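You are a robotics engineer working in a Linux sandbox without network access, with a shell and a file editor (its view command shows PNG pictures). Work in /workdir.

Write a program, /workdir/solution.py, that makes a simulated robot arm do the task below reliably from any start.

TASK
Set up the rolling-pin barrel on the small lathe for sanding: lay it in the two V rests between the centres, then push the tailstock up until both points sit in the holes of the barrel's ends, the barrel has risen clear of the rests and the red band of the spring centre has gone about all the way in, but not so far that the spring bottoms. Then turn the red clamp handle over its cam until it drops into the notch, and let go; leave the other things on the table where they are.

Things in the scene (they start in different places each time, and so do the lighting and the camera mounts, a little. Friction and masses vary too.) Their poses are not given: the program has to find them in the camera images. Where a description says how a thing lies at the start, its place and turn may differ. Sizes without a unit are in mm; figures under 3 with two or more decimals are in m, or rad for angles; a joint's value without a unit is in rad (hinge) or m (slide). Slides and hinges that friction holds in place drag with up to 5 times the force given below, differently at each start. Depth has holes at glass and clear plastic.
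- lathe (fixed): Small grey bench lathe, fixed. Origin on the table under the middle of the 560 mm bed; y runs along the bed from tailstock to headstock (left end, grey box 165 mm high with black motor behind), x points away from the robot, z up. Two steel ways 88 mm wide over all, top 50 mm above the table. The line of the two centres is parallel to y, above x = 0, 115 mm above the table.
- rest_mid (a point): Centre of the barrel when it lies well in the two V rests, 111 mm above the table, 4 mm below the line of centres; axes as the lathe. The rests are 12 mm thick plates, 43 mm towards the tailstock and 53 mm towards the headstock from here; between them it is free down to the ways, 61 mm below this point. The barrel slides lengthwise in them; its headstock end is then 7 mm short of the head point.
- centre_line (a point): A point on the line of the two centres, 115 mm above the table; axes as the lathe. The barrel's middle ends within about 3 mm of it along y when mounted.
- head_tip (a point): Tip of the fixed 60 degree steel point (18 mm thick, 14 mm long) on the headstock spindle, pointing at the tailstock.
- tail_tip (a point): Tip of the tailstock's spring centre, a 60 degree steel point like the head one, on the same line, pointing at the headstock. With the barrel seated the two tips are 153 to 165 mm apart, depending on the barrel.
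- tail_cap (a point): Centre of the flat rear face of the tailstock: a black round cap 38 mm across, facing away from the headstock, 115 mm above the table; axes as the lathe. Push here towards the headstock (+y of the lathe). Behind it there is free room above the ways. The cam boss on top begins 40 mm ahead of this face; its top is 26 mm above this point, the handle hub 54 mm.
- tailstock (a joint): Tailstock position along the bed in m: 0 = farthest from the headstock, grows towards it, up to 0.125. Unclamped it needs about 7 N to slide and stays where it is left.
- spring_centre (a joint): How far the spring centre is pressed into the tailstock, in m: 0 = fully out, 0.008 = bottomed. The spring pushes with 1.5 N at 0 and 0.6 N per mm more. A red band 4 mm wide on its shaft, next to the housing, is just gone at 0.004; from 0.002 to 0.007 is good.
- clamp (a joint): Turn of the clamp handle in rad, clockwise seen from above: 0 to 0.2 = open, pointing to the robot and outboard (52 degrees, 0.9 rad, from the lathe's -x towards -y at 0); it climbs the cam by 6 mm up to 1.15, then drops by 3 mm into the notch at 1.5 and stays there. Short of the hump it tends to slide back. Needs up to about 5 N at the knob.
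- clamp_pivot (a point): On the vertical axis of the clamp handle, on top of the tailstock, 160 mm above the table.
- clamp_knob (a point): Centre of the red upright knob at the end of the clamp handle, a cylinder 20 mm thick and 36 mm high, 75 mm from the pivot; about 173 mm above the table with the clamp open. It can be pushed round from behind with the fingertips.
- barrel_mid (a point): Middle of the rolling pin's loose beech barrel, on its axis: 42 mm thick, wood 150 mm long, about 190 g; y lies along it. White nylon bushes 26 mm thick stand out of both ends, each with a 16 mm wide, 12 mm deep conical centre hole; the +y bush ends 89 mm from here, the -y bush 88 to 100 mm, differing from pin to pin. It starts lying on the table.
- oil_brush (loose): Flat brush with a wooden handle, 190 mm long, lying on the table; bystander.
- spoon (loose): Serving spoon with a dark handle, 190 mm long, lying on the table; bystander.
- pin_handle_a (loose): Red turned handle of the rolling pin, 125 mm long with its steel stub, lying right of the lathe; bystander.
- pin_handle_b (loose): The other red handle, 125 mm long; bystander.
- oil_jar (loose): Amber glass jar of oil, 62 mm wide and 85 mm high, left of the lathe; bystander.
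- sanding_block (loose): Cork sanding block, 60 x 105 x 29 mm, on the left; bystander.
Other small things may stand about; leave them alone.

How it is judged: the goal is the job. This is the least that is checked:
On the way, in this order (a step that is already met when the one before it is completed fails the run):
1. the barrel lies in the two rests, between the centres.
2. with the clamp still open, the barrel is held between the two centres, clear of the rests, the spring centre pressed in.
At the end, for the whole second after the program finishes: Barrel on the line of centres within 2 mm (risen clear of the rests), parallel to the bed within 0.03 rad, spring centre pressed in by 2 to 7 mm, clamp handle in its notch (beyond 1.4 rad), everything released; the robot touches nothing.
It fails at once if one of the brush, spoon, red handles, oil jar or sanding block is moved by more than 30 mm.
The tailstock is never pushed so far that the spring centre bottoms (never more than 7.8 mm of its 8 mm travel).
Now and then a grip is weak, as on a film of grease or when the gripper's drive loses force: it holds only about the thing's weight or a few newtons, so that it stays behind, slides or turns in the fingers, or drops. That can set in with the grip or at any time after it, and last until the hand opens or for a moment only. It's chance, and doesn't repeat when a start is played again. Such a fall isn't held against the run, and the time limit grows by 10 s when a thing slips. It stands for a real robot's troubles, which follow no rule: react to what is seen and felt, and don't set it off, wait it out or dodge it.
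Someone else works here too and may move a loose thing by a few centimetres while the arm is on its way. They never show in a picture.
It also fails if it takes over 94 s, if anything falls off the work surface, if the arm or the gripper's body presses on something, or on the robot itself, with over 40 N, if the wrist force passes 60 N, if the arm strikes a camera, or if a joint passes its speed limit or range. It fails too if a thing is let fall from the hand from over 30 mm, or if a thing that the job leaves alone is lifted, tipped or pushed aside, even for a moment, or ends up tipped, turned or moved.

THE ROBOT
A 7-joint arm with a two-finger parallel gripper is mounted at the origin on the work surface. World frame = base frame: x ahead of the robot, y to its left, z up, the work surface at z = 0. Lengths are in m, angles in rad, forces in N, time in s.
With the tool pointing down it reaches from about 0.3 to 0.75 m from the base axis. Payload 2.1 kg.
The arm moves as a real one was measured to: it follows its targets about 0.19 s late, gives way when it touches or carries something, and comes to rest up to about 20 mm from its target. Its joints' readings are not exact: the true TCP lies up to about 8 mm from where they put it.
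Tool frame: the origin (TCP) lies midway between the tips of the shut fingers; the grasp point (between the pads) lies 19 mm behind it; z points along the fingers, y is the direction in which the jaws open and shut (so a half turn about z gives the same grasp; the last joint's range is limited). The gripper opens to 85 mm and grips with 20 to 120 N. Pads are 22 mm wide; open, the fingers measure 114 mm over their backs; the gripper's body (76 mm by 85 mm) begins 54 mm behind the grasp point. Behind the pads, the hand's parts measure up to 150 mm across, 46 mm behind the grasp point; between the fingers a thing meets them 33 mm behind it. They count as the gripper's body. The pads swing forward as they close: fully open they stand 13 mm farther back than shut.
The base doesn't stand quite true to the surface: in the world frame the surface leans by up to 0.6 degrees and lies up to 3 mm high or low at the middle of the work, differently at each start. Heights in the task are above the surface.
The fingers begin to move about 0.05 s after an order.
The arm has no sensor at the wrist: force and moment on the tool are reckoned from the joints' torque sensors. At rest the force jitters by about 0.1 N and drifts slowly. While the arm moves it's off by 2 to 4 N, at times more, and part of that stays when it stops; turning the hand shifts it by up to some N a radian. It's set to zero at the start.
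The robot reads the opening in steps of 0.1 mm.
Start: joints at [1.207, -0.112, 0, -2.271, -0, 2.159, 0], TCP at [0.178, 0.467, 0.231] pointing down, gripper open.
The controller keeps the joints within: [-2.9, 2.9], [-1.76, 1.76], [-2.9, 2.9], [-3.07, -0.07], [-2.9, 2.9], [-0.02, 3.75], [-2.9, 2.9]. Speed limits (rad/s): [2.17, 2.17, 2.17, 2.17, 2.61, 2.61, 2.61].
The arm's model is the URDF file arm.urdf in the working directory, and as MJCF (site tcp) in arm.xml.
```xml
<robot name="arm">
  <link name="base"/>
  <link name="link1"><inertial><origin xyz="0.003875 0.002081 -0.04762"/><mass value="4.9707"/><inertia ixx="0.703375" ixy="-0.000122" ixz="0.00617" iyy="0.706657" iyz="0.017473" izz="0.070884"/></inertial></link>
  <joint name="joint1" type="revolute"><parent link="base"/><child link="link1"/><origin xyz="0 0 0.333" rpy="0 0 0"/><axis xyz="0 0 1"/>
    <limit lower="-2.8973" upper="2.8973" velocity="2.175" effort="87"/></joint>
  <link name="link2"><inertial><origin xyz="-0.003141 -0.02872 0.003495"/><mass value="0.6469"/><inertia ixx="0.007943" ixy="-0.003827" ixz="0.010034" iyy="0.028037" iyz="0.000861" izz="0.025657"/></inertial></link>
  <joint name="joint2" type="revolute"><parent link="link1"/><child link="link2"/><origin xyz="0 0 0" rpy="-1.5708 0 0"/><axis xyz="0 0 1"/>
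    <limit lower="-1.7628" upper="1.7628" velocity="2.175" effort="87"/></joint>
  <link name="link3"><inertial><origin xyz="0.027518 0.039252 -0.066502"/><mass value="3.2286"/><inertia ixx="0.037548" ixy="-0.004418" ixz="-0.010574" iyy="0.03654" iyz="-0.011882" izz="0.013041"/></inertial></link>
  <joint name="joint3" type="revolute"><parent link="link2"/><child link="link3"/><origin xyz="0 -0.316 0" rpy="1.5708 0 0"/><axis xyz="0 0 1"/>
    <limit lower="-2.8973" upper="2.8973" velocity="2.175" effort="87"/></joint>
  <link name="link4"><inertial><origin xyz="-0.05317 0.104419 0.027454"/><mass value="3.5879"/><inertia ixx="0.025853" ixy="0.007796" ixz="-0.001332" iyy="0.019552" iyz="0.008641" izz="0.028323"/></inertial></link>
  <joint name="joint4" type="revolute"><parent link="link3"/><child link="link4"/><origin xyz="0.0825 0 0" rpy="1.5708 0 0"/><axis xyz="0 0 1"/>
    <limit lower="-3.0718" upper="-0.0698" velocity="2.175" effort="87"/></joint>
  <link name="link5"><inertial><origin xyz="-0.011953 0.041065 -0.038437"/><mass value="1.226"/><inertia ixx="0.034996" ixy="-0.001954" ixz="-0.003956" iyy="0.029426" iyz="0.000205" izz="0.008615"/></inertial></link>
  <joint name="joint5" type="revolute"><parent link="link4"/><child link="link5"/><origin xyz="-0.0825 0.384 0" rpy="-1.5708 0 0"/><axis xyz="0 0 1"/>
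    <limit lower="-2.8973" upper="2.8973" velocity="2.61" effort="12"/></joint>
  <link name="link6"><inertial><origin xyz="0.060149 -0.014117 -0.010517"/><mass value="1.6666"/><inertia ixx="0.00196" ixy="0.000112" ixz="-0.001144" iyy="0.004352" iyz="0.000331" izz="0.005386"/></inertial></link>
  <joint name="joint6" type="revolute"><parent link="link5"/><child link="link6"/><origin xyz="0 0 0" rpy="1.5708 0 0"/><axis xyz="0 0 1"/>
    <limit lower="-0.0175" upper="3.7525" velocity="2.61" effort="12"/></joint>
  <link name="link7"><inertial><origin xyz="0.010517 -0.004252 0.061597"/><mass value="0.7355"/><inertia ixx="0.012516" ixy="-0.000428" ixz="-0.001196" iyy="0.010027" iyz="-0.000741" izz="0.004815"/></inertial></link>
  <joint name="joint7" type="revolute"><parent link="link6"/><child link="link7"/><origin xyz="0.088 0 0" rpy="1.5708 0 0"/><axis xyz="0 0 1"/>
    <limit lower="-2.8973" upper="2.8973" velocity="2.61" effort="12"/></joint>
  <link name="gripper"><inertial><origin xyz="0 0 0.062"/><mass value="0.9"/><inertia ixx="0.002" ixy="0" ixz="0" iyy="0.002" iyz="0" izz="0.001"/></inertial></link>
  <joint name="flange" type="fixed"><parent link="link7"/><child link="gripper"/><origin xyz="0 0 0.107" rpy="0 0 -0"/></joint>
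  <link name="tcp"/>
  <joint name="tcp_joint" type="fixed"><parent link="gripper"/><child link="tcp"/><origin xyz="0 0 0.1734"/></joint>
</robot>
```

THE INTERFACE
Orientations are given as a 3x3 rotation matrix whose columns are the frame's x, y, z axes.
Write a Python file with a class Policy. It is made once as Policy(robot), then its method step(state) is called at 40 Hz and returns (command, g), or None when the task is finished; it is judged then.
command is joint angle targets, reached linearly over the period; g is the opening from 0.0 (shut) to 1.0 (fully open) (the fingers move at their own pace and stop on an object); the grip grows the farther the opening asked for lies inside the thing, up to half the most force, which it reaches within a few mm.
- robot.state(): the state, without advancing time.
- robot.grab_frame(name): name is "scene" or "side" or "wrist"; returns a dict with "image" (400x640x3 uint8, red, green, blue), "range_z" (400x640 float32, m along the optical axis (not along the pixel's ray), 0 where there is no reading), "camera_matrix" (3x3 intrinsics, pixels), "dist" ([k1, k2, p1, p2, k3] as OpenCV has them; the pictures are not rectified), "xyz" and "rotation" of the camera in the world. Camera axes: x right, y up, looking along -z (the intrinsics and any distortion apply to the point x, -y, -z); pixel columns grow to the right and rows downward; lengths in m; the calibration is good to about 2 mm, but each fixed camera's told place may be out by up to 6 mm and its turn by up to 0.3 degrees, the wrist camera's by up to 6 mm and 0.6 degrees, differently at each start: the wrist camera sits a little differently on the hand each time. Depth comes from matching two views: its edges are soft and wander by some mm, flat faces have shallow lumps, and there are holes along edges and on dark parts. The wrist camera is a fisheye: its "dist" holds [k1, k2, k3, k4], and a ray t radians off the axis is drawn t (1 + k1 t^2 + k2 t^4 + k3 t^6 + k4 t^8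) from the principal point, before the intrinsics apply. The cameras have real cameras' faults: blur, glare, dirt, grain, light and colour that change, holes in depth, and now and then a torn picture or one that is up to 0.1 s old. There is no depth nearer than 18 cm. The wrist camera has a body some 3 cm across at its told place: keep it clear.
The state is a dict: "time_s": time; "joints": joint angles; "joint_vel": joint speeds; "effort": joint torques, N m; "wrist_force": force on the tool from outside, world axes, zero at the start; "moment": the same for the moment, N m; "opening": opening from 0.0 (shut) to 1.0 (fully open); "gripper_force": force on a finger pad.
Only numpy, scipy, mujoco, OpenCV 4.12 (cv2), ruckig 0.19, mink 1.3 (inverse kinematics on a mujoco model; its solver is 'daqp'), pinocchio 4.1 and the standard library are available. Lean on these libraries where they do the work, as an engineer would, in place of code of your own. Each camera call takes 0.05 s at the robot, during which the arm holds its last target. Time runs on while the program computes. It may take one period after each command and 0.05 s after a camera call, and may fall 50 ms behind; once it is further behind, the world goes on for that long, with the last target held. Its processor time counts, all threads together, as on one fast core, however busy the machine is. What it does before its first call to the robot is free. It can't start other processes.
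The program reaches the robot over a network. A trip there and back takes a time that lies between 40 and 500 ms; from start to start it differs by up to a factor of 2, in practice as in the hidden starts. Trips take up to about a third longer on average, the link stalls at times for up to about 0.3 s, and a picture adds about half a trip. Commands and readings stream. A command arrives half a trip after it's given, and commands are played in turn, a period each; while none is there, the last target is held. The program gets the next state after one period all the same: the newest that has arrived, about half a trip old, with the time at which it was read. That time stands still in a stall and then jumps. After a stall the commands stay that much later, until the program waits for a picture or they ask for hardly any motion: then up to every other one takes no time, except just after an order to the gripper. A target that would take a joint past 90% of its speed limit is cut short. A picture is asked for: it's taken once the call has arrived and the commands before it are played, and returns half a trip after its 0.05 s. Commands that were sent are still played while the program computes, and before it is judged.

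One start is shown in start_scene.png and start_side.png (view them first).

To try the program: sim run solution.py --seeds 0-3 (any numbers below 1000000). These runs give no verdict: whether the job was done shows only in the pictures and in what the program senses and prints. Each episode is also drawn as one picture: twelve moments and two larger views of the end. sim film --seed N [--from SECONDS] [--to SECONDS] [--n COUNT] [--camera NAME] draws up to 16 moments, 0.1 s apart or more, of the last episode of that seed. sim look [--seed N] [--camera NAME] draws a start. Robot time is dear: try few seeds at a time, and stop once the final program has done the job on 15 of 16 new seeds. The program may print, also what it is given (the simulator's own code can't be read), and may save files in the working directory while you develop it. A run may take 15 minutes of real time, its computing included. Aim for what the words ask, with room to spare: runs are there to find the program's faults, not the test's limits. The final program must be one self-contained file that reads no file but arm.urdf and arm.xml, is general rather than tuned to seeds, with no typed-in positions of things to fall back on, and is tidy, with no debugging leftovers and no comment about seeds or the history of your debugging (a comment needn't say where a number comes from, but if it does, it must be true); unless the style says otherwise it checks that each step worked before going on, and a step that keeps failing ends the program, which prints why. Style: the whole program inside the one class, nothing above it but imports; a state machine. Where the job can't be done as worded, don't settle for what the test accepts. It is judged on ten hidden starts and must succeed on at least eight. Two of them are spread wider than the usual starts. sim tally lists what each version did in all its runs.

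View /workdir/start_scene.png

View /workdir/start_side.png

```bash
cd /workdir; ls -la; cat arm.xml; sim --help; sim run --help; sim look --help; sim film --help; nproc; python -V
```

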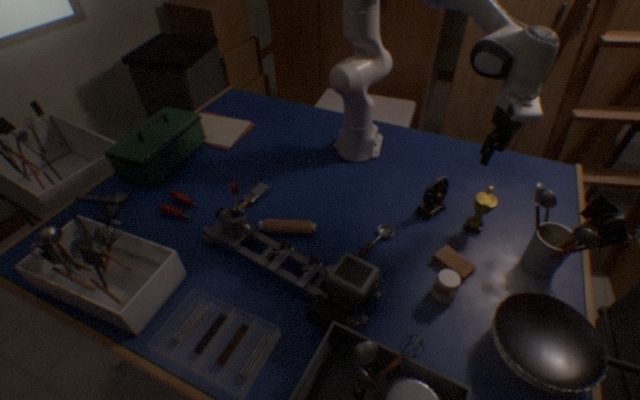

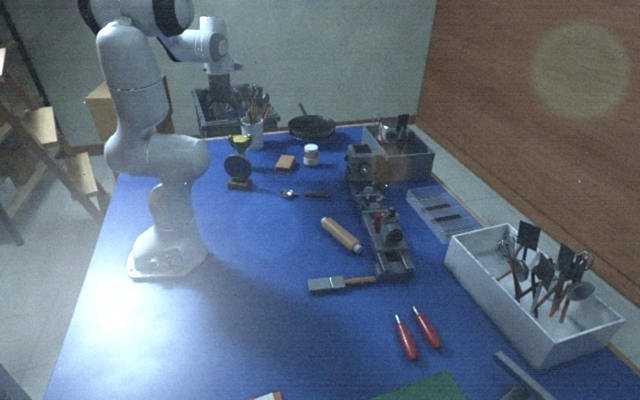

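```text
total 776
drwxr-xr-x  3 agent agent   4096 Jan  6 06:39 .
drwxr-xr-x 23 root  root    4096 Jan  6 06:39 ..
-rw-r--r--  1 agent agent   3563 Jan  1  1970 arm.urdf
-rw-r--r--  1 agent agent   2532 Jan  1  1970 arm.xml
drwxr-xr-x  2 agent agent   4096 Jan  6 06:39 pics
-rw-r--r--  1 agent agent 401908 Jan  1  1970 start_scene.png
-rw-r--r--  1 agent agent 368568 Jan  1  1970 start_side.png
<mujoco model="arm">
  <compiler angle="radian" eulerseq="XYZ"/>
  <worldbody>
    <body name="link1" pos="0 0 0.333" euler="0 0 0">
      <joint name="joint1" axis="0 0 1" range="-2.8973 2.8973" armature="0.161"/>
      <inertial pos="0.003875 0.002081 -0.04762" mass="4.9707" fullinertia="0.703375 0.706657 0.070884 -0.000122 0.00617 0.017473"/>
      <body name="link2" pos="0 0 0" euler="-1.5708 0 0">
        <joint name="joint2" axis="0 0 1" range="-1.7628 1.7628" armature="0.236"/>
        <inertial pos="-0.003141 -0.02872 0.003495" mass="0.6469" fullinertia="0.007943 0.028037 0.025657 -0.003827 0.010034 0.000861"/>
        <body name="link3" pos="0 -0.316 0" euler="1.5708 0 0">
          <joint name="joint3" axis="0 0 1" range="-2.8973 2.8973" armature="0.154"/>
          <inertial pos="0.027518 0.039252 -0.066502" mass="3.2286" fullinertia="0.037548 0.03654 0.013041 -0.004418 -0.010574 -0.011882"/>
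          <body name="link4" pos="0.0825 0 0" euler="1.5708 0 0">
            <joint name="joint4" axis="0 0 1" range="-3.0718 -0.0698" armature="0.104"/>
            <inertial pos="-0.05317 0.104419 0.027454" mass="3.5879" fullinertia="0.025853 0.019552 0.028323 0.007796 -0.001332 0.008641"/>
            <body name="link5" pos="-0.0825 0.384 0" euler="-1.5708 0 0">
              <joint name="joint5" axis="0 0 1" range="-2.8973 2.8973" armature="0.0567"/>
              <inertial pos="-0.011953 0.041065 -0.038437" mass="1.226" fullinertia="0.034996 0.029426 0.008615 -0.001954 -0.003956 0.000205"/>
              <body name="link6" pos="0 0 0" euler="1.5708 0 0">
                <joint name="joint6" axis="0 0 1" range="-0.0175 3.7525" armature="0.0485"/>
                <inertial pos="0.060149 -0.014117 -0.010517" mass="1.6666" fullinertia="0.00196 0.004352 0.005386 0.000112 -0.001144 0.000331"/>
                <body name="link7" pos="0.088 0 0" euler="1.5708 0 0">
                  <joint name="joint7" axis="0 0 1" range="-2.8973 2.8973" armature="0.033"/>
                  <inertial pos="0.010517 -0.004252 0.061597" mass="0.7355" fullinertia="0.012516 0.010027 0.004815 -0.000428 -0.001196 -0.000741"/>
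                  <body name="gripper" pos="0 0 0.107" euler="0 0 -0">
                    <inertial pos="0 0 0.062" mass="0.9" diaginertia="0.002 0.002 0.001"/>
                    <site name="tcp" pos="0 0 0.1734"/>
                  </body>
                </body>
              </body>
            </body>
          </body>
        </body>
      </body>
    </body>
  </worldbody>
</mujoco>usage: sim [-h] {run,look,film,tally} ...

positional arguments:
  {run,look,film,tally}

options:
  -h, --help            show this help message and exit
usage: sim run [-h] [--seeds SEEDS] [--film] program

positional arguments:
  program

options:
  -h, --help     show this help message and exit
  --seeds SEEDS
  --film
usage: sim look [-h] [--seed SEED] [--camera CAMERA]

options:
  -h, --help       show this help message and exit
  --seed SEED
  --camera CAMERA
usage: sim film [-h] [--seed SEED] [--from START] [--to STOP] [--n N]
                [--camera CAMERA]

options:
  -h, --help       show this help message and exit
  --seed SEED
  --from START
  --to STOP
  --n N
  --camera CAMERA
4
Python 3.13.15
```

```bash
cd /workdir; for s in 0 1 2 3; do sim look --seed $s; done; sim look --seed 0 --camera wrist; ls pics; sim tally
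```

```text
picture: /workdir/pics/look_1.png
picture: /workdir/pics/look_2.png
picture: /workdir/pics/look_3.png
picture: /workdir/pics/look_4.png
picture: /workdir/pics/look_5.png
look_1.png
look_2.png
look_3.png
look_4.png
look_5.png
no runs yet
```

View /workdir/pics/look_1.png

View /workdir/pics/look_2.png

View /workdir/pics/look_3.png

View /workdir/pics/look_5.png

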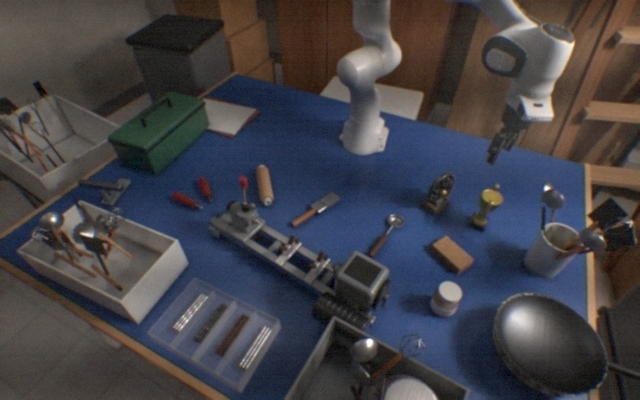

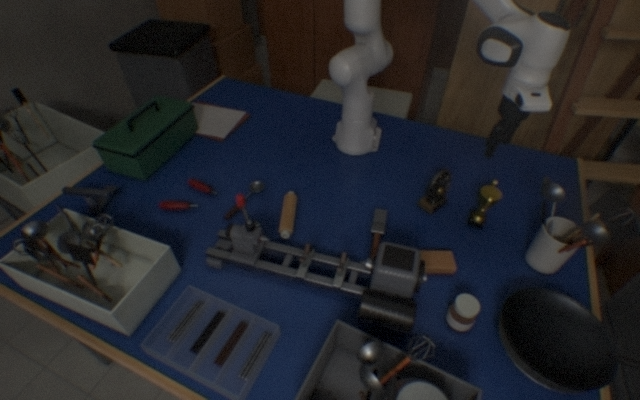

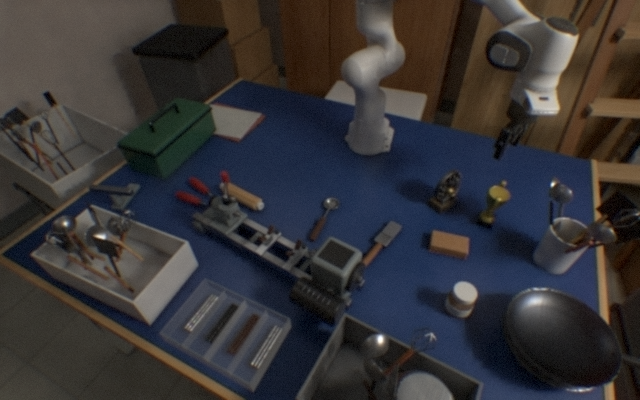

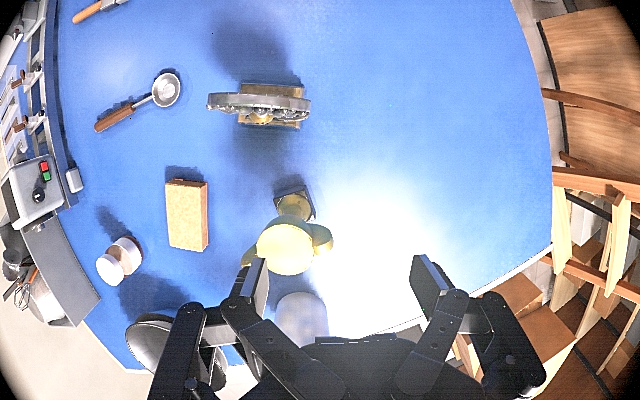

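```bash
cd /workdir; mkdir -p dev data; cat > dev/cap0.py <<'E'
import numpy as np, pickle, time, os
class Policy:
    def __init__(s, robot):
        s.r=robot; s.n=0
        print({k:v for k,v in robot.state().items()})
        print([a for a in dir(robot) if not a.startswith('_')])
    def step(s, st):
        s.n+=1
        print(s.n, st['time_s'])
        if s.n==1: s.q=np.array(st['joints'])
        if s.n==4:
            d={}
            for c in ('scene','side','wrist'):
                d[c]=s.r.grab_frame(c); print(c, s.r.state()['time_s'])
            d['st']=st
            k=len([f for f in os.listdir('data') if f.startswith('c0_')])
            pickle.dump(d,open('data/c0_%d_%d.pkl'%(k,os.getpid()),'wb'))
            for c in ('scene','side','wrist'): print(c,{k:v for k,v in d[c].items() if k not in('image','range_z')})
        if s.n>8: return None
        return s.q,1.0
E
time sim run dev/cap0.py --seeds 0-1; ls data pics
```

```text
seed 0: ran (2.02 s)
  peaks (forces smoothed over 0.04 s; joint_speed as a share of its limit): {'wrist_N': 0.19, 'joint_speed': 0.01}
  printed:
    {'time_s': 0.0, 'joints': array([ 1.20699150e+00, -1.06353208e-01,  1.67418393e-05, -2.27007049e+00,
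           -4.08472136e-07,  2.15925290e+00,  1.66011051e-05]), 'joint_vel': array([-0.00100284, -0.00052609, -0.00091293, -0.00025838,  0.00065187,
            0.0014262 ,  0.00012183]), 'effort': array([ -0.05837473, -27.24069459,  -0.15609157,  22.72581787,
             0.57324342,   2.5573991 ,  -0.05054798]), 'wrist_force': array([0., 0., 0.]), 'moment': array([-0.00242657, -0.0015696 , -0.00364995]), 'gripper_force': 0.0, 'opening': 0.9999063231850116}
    ['Unreachable', 'grab_frame', 'state']
    1 0.0
    2 0.0
    3 0.0167
    4 0.0417
    scene 0.2
    side 0.3583
    wrist 0.525
    scene {'camera_matrix': array([[358.16666667,   0.        , 320.33333333],
           [  0.        , 358.        , 199.83333333],
           [  0.        ,   0.        ,   1.        ]]), 'dist': array([-0.028 ,  0.0185,  0.    ,  0.    ,  0.    ]), 'xyz': array([1.10156983, 0.36509042, 0.87036343]), 'rotation': array([[-0.44778799, -0.63741768,  0.62704435],
           [ 0.89404893, -0.3291843 ,  0.30383254],
           [ 0.01274492,  0.69666089,  0.71728737]])}
    side {'camera_matrix': array([[365.28888889,   0.        , 319.5       ],
           [  0.        , 365.28888889, 199.5       ],
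           [  0.        ,   0.        ,   1.        ]]), 'dist': array([-0.05,  0.06,  0.  ,  0.  ,  0.  ]), 'xyz': array([ 0.1712489 , -0.86949839,  0.76002429]), 'rotation': array([[ 0.95332697,  0.16434391, -0.2532958 ],
           [-0.30189502,  0.53327167, -0.79024093],
           [ 0.00520419,  0.82982673,  0.55799688]])}
    wrist {'camera_matrix': array([[265.145,   0.   , 315.96 ],
           [  0.   , 265.475, 198.75 ],
           [  0.   ,   0.   ,   1.   ]]), 'dist': array([-1.84e-02, -1.22e-03, -1.33e-03,  4.00e-05]), 'xyz': array([0.15860486, 0.38450439, 0.37008291]), 'rotation': array([[-0.93419668, -0.33822526, -0.11349117],
           [ 0.35675707, -0.8847877 , -0.2997918 ],
           [ 0.00098157, -0.32055327,  0.94722998]])}
    5 0.5417
    6 0.575
    7 0.5917
    8 0.625
    9 0.65
seed 1: ran (1.88 s)
  peaks (forces smoothed over 0.04 s; joint_speed as a share of its limit): {'wrist_N': 0.18, 'joint_speed': 0.01}
  printed:
    {'time_s': 0.0, 'joints': array([ 1.20701047e+00, -1.06326644e-01,  2.96862710e-06, -2.27007937e+00,
            2.57695880e-06,  2.15928481e+00, -4.47140789e-06]), 'joint_vel': array([-8.08134143e-04,  7.85905147e-05,  1.62403001e-03,  1.86958598e-03,
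            9.32720107e-04,  8.20024254e-04,  5.44080708e-04]), 'effort': array([ -0.21267377, -27.0243307 ,  -0.31955373,  22.80754661,
             0.57890554,   2.57740487,  -0.04979391]), 'wrist_force': array([0., 0., 0.]), 'moment': array([ 0.0036018 , -0.00824076,  0.00243811]), 'gripper_force': 0.0, 'opening': 0.9999063231850116}
    ['Unreachable', 'grab_frame', 'state']
    1 0.0
    2 0.0
    3 0.0333
    4 0.0583
    scene 0.1667
    side 0.2917
    wrist 0.4083
    scene {'camera_matrix': array([[358.16666667,   0.        , 320.33333333],
           [  0.        , 358.        , 199.83333333],
           [  0.        ,   0.        ,   1.        ]]), 'dist': array([-0.028 ,  0.0185,  0.    ,  0.    ,  0.    ]), 'xyz': array([1.11103368, 0.34896726, 0.82187652]), 'rotation': array([[-0.41236294, -0.63584023,  0.65242931],
           [ 0.91096683, -0.29550132,  0.28778188],
           [ 0.00981043,  0.71301204,  0.70108315]])}
    side {'camera_matrix': array([[365.28888889,   0.        , 319.5       ],
           [  0.        , 365.28888889, 199.5       ],
           [  0.        ,   0.        ,   1.        ]]), 'dist': array([-0.05,  0.06,  0.  ,  0.  ,  0.  ]), 'xyz': array([ 0.17712984, -0.85049874,  0.77943191]), 'rotation': array([[ 0.94669153,  0.20850979, -0.24555818],
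           [-0.3206825 ,  0.53751557, -0.77989726],
           [-0.03062487,  0.81706834,  0.57572688]])}
    wrist {'camera_matrix': array([[265.145,   0.   , 315.96 ],
           [  0.   , 265.475, 198.75 ],
           [  0.   ,   0.   ,   1.   ]]), 'dist': array([-1.84e-02, -1.22e-03, -1.33e-03,  4.00e-05]), 'xyz': array([0.1585917 , 0.38447453, 0.37045657]), 'rotation': array([[-0.93420038, -0.33811219, -0.11379714],
           [ 0.35674736, -0.88451617, -0.30060352],
           [ 0.00098231, -0.32142075,  0.94693597]])}
    5 0.4333
    6 0.4583
    7 0.4833
    8 0.5083
    9 0.5333
seed 0 drawn, picture: /workdir/pics/film_2_0.png
seed 1 drawn, picture: /workdir/pics/film_2_1.png
2 run
data:
c0_0_1261.pkl
c0_1_1262.pkl

pics:
film_2_0.png
film_2_1.png
look_1.png
look_2.png
look_3.png
look_4.png
look_5.png

real	0m27.468s
user	0m0.062s
sys	0m0.013s
```

```bash
cd /workdir; cat > dev/lib.py <<'E'
import numpy as np, cv2, pickle, glob, mujoco
np.set_printoptions(precision=4,suppress=True,linewidth=160)
def rays(f):
    h,w=f['range_z'].shape
    u,v=np.meshgrid(np.arange(w,dtype=float),np.arange(h,dtype=float))
    K=f['camera_matrix'];D=np.array(f['dist'],float)
    p=np.stack([u,v],-1).reshape(-1,1,2)
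    if len(D)==4:
        x=(u-K[0,2])/K[0,0];y=(v-K[1,2])/K[1,1];r=np.hypot(x,y)+1e-12
        t=np.linspace(0,1.7,2000);rd=t*(1+D[0]*t**2+D[1]*t**4+D[2]*t**6+D[3]*t**8)
        th=np.minimum(np.interp(r,rd,t),1.5);s=np.tan(th)/r
        n=np.stack([x*s,y*s],-1)
    else: n=cv2.undistortPoints(p,K,D).reshape(h,w,2)
    return np.stack([n[...,0],-n[...,1],-np.ones((h,w))],-1)
def cloud(f):
    return (rays(f)*f['range_z'][...,None])@f['rotation'].T+f['xyz']
def top(P,C,x0=0.15,x1=0.95,y0=-0.5,y1=0.5,res=0.002,zm=0.25):
    ok=(P[:,0]>x0)&(P[:,0]<x1)&(P[:,1]>y0)&(P[:,1]<y1)&(P[:,2]<zm)&(P[:,2]>-.03)
    P=P[ok];C=C[ok];o=np.argsort(P[:,2]);P=P[o];C=C[o]
    H=int((x1-x0)/res)+1;W=int((y1-y0)/res)+1
    im=np.zeros((H,W,3),np.uint8);z=np.zeros((H,W,3),np.uint8)
    i=((x1-P[:,0])/res).astype(int);j=((y1-P[:,1])/res).astype(int)
    im[i,j]=C[:,::-1]
    z[i,j]=cv2.applyColorMap(np.clip((P[:,2]+.01)/0.2*255,0,255).astype(np.uint8)[:,None],cv2.COLORMAP_TURBO)[:,0]
    return im,z
m=mujoco.MjModel.from_xml_path('arm.xml');d=mujoco.MjData(m)
def fk(q):
    d.qpos[:]=q;mujoco.mj_kinematics(m,d);return d.site_xpos[0].copy(),d.site_xmat[0].reshape(3,3).copy()
E
cat > dev/v0.py <<'E'
import sys;sys.path.insert(0,'dev')
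from lib import *
for fn in sorted(glob.glob('data/c0_*')):
    D=pickle.load(open(fn,'rb'));rows=[]
    p,R=fk(D['st']['joints']);print(p,R,'\ncam in tool',R.T@(D['wrist']['xyz']-p),'\n',R.T@D['wrist']['rotation'])
    for c in('scene','side','wrist'):
        f=D[c];P=cloud(f);ok=f['range_z']>0
        rows.append(np.vstack(top(P[ok],f['image'][ok],res=0.003)))
    cv2.imwrite('pics/t.png',cv2.resize(np.hstack(rows),None,fx=1.7,fy=1.7,interpolation=cv2.INTER_NEAREST))
E
python dev/v0.py
```

View /workdir/pics/t.png

View /workdir/pics/film_2_0.png

```text
[0.1778 0.4671 0.229 ] [[ 0.3558  0.9346 -0.0016]
 [ 0.9345 -0.3558 -0.0041]
 [-0.0044 -0.     -1.    ]] 
cam in tool [-0.0847  0.0114 -0.1407] 
 [[ 0.001  -0.9458 -0.3248]
 [-1.     -0.0013  0.0006]
 [-0.001   0.3248 -0.9458]]
[0.1778 0.4671 0.229 ] [[ 0.3558  0.9346 -0.0016]
 [ 0.9346 -0.3558 -0.0042]
 [-0.0045 -0.     -1.    ]] 
cam in tool [-0.0847  0.0114 -0.1411] 
 [[ 0.001  -0.9455 -0.3257]
 [-1.     -0.0013  0.0006]
 [-0.001   0.3257 -0.9455]]
```

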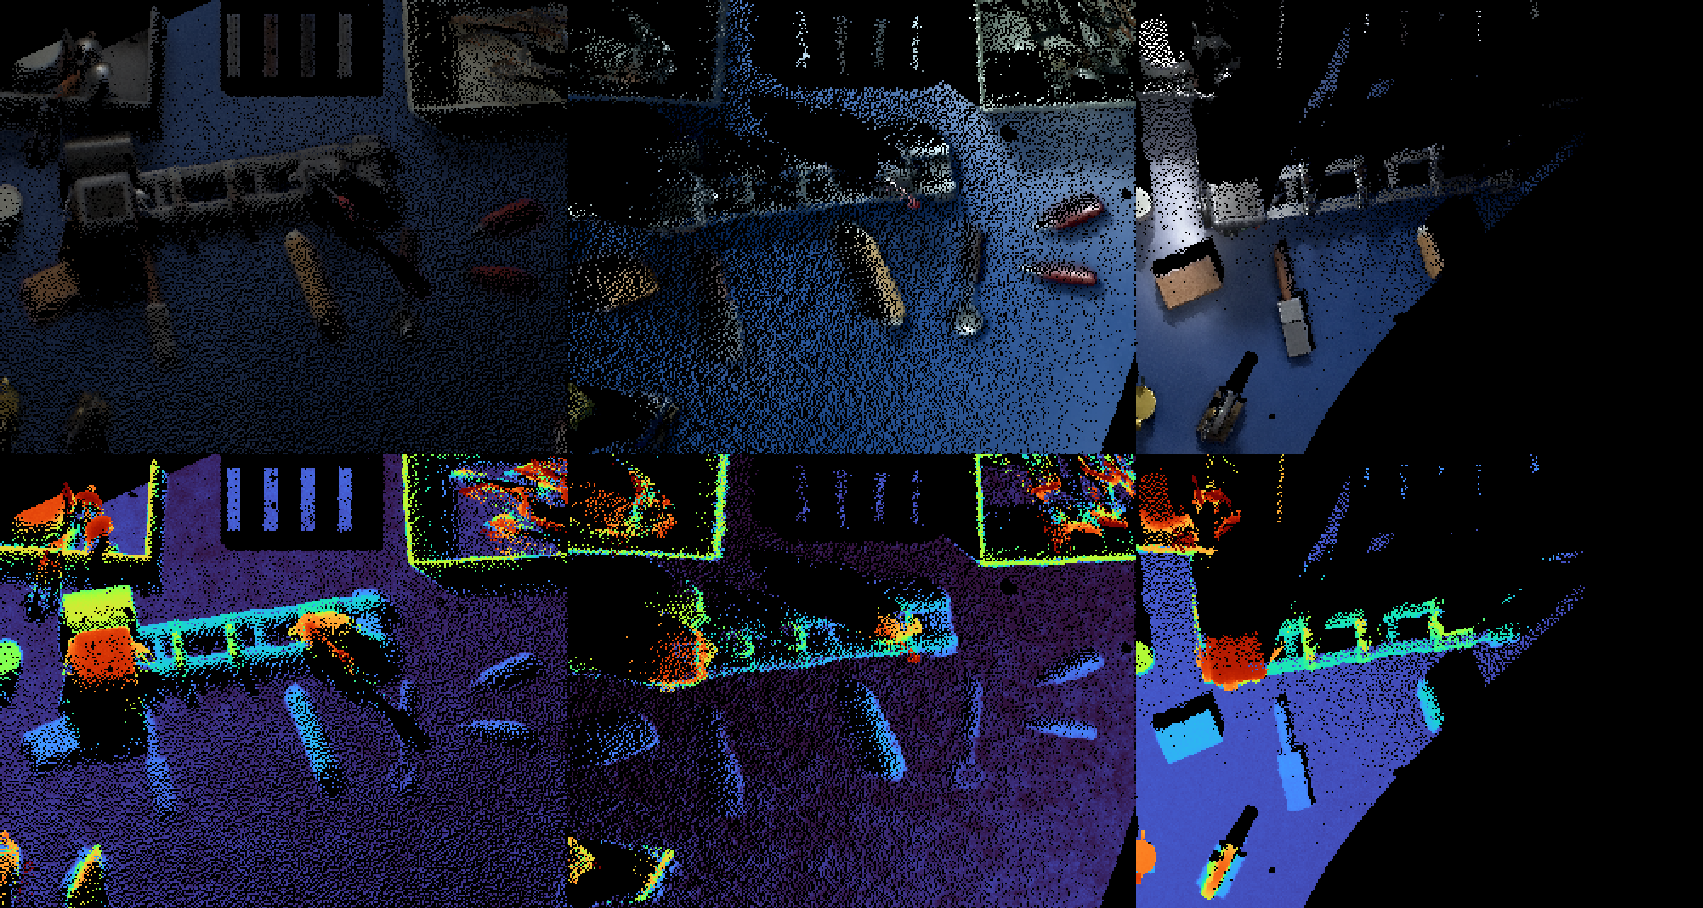

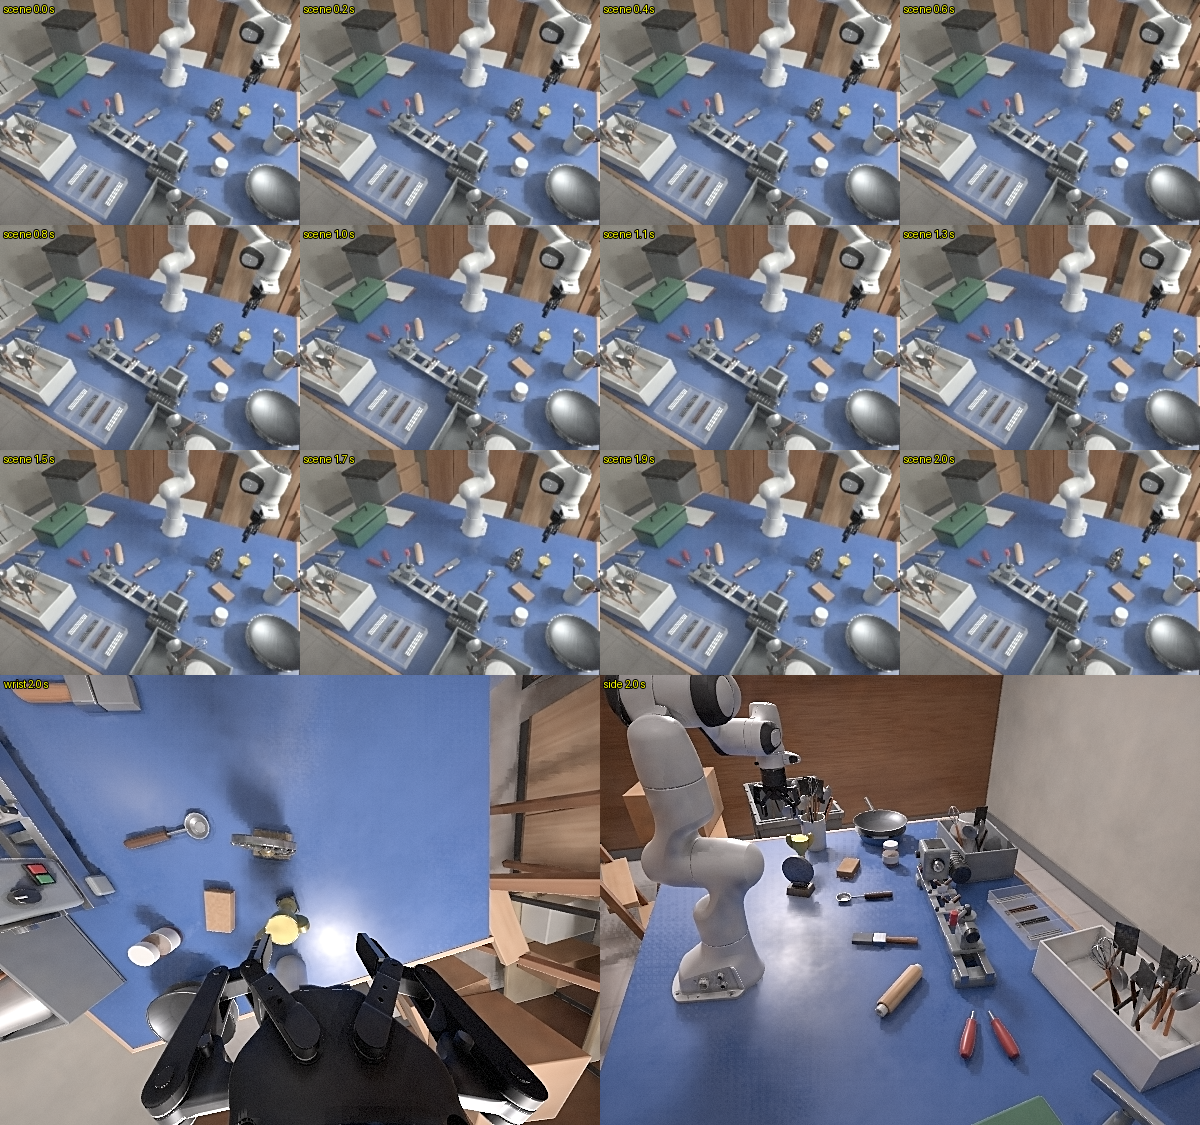

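```bash
cd /workdir; cat > dev/cap1.py <<'E'
import numpy as np, pickle, time, os, mujoco, mink
from scipy.spatial.transform import Rotation as Ro
class Policy:
    def __init__(s, robot):
        s.m=mujoco.MjModel.from_xml_path('arm.xml'); s.c=mink.Configuration(s.m)
        s.t=mink.FrameTask('tcp','site',1.,1.,lm_damping=1e-6); s.p=mink.PostureTask(s.m,[0,0,.02,0,0,0,0]); s.p.set_target(np.zeros(7))
        s.r=robot; s.log=[]; s.fr=[]; s.g=s.run()
    def ik(s,p,R,q):
        s.c.update(q); s.t.set_target(mink.SE3.from_rotation_and_translation(mink.SO3.from_matrix(R),np.array(p)))
        for i in range(30):
            v=mink.solve_ik(s.c,[s.t,s.p],1.,'daqp',damping=1e-4); s.c.integrate_inplace(v*min(1,.3/(abs(v).max()+1e-9)),1.)
        return s.c.q.copy()
    def go(s,p,yaw,T,tilt=0,w=1.0):
        R=Ro.from_euler('z',yaw).as_matrix()@np.diag([1,-1,-1.])@Ro.from_euler('y',tilt).as_matrix()
        q1=s.ik(p,R,s.q);q0=s.q;n=int(T*40)
        for i in range(n):
            u=(i+1)/n; s.q=q0+(q1-q0)*(10*u**3-15*u**4+6*u**5); yield
        for i in range(int(w*40)): yield
    def snap(s,cs=('wrist',)):
        for c in cs:
            f=s.r.grab_frame(c); f['st']=s.r.state(); f['cam']=c; s.fr.append(f)
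    def run(s):
        s.q=np.array(s.st['joints']); s.o=1.
        s.snap(('scene','side'))
        yield from s.go([.25,.42,.33],1.0,1.,w=0)
        yield from s.go([.55,0,.30],0,2.); s.snap(('wrist','wrist'))
        yield from s.go([.62,-.15,.23],0,1.2); s.snap()
        yield from s.go([.62,.08,.23],0,1.2); s.snap()
        s.o=0.
        yield from s.go([.58,.0,.23],1.57,2); s.snap()
        yield from s.go([.58,-.22,.23],-1.57,3); s.snap()
        yield from s.go([.60,-.05,.23],-1.57,1.2); s.snap()
        yield from s.go([.55,-.15,.21],0,1.6,tilt=.6); s.snap()
        yield from s.go([.55,.05,.21],0,1.2,tilt=.6); s.snap()
        for k in range(6):
            yield from s.go([.55,.05-.002*(k+1),.21],0,.2,tilt=.6,w=.4)
        pickle.dump(dict(fr=s.fr,log=s.log),open('data/c1_%d.pkl'%os.getpid(),'wb'))
    def step(s, st):
        s.st=st
        try: next(s.g)
        except StopIteration: return None
        s.log.append((st,s.q.copy()))
        return s.q,s.o
E
time sim run dev/cap1.py --seeds 0-1; ls data
cat > dev/v1.py <<'E'
import sys;sys.path.insert(0,'dev')
from lib import *
D=pickle.load(open(sorted(glob.glob('data/c1_*'))[int(sys.argv[1])],'rb'))
ims=[f['image'][...,::-1] for f in D['fr'][3:]]
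cv2.imwrite('pics/t.png',np.vstack([np.hstack(ims[i:i+2]) for i in range(0,8,2)]))
E
python dev/v1.py 0
```

View /workdir/pics/t.png

```text
seed 0: ran (29.32 s)
  peaks (forces smoothed over 0.04 s; joint_speed as a share of its limit): {'wrist_N': 3.42, 'joint_speed': 0.9}
seed 1: ran (28.69 s)
  peaks (forces smoothed over 0.04 s; joint_speed as a share of its limit): {'wrist_N': 1.76, 'joint_speed': 0.89}
seed 0 drawn, picture: /workdir/pics/film_4_0.png
seed 1 drawn, picture: /workdir/pics/film_4_1.png
2 run
c0_0_1261.pkl
c0_1_1262.pkl
c1_2843.pkl
c1_2845.pkl

real	1m50.775s
user	0m0.077s
sys	0m0.033s
```

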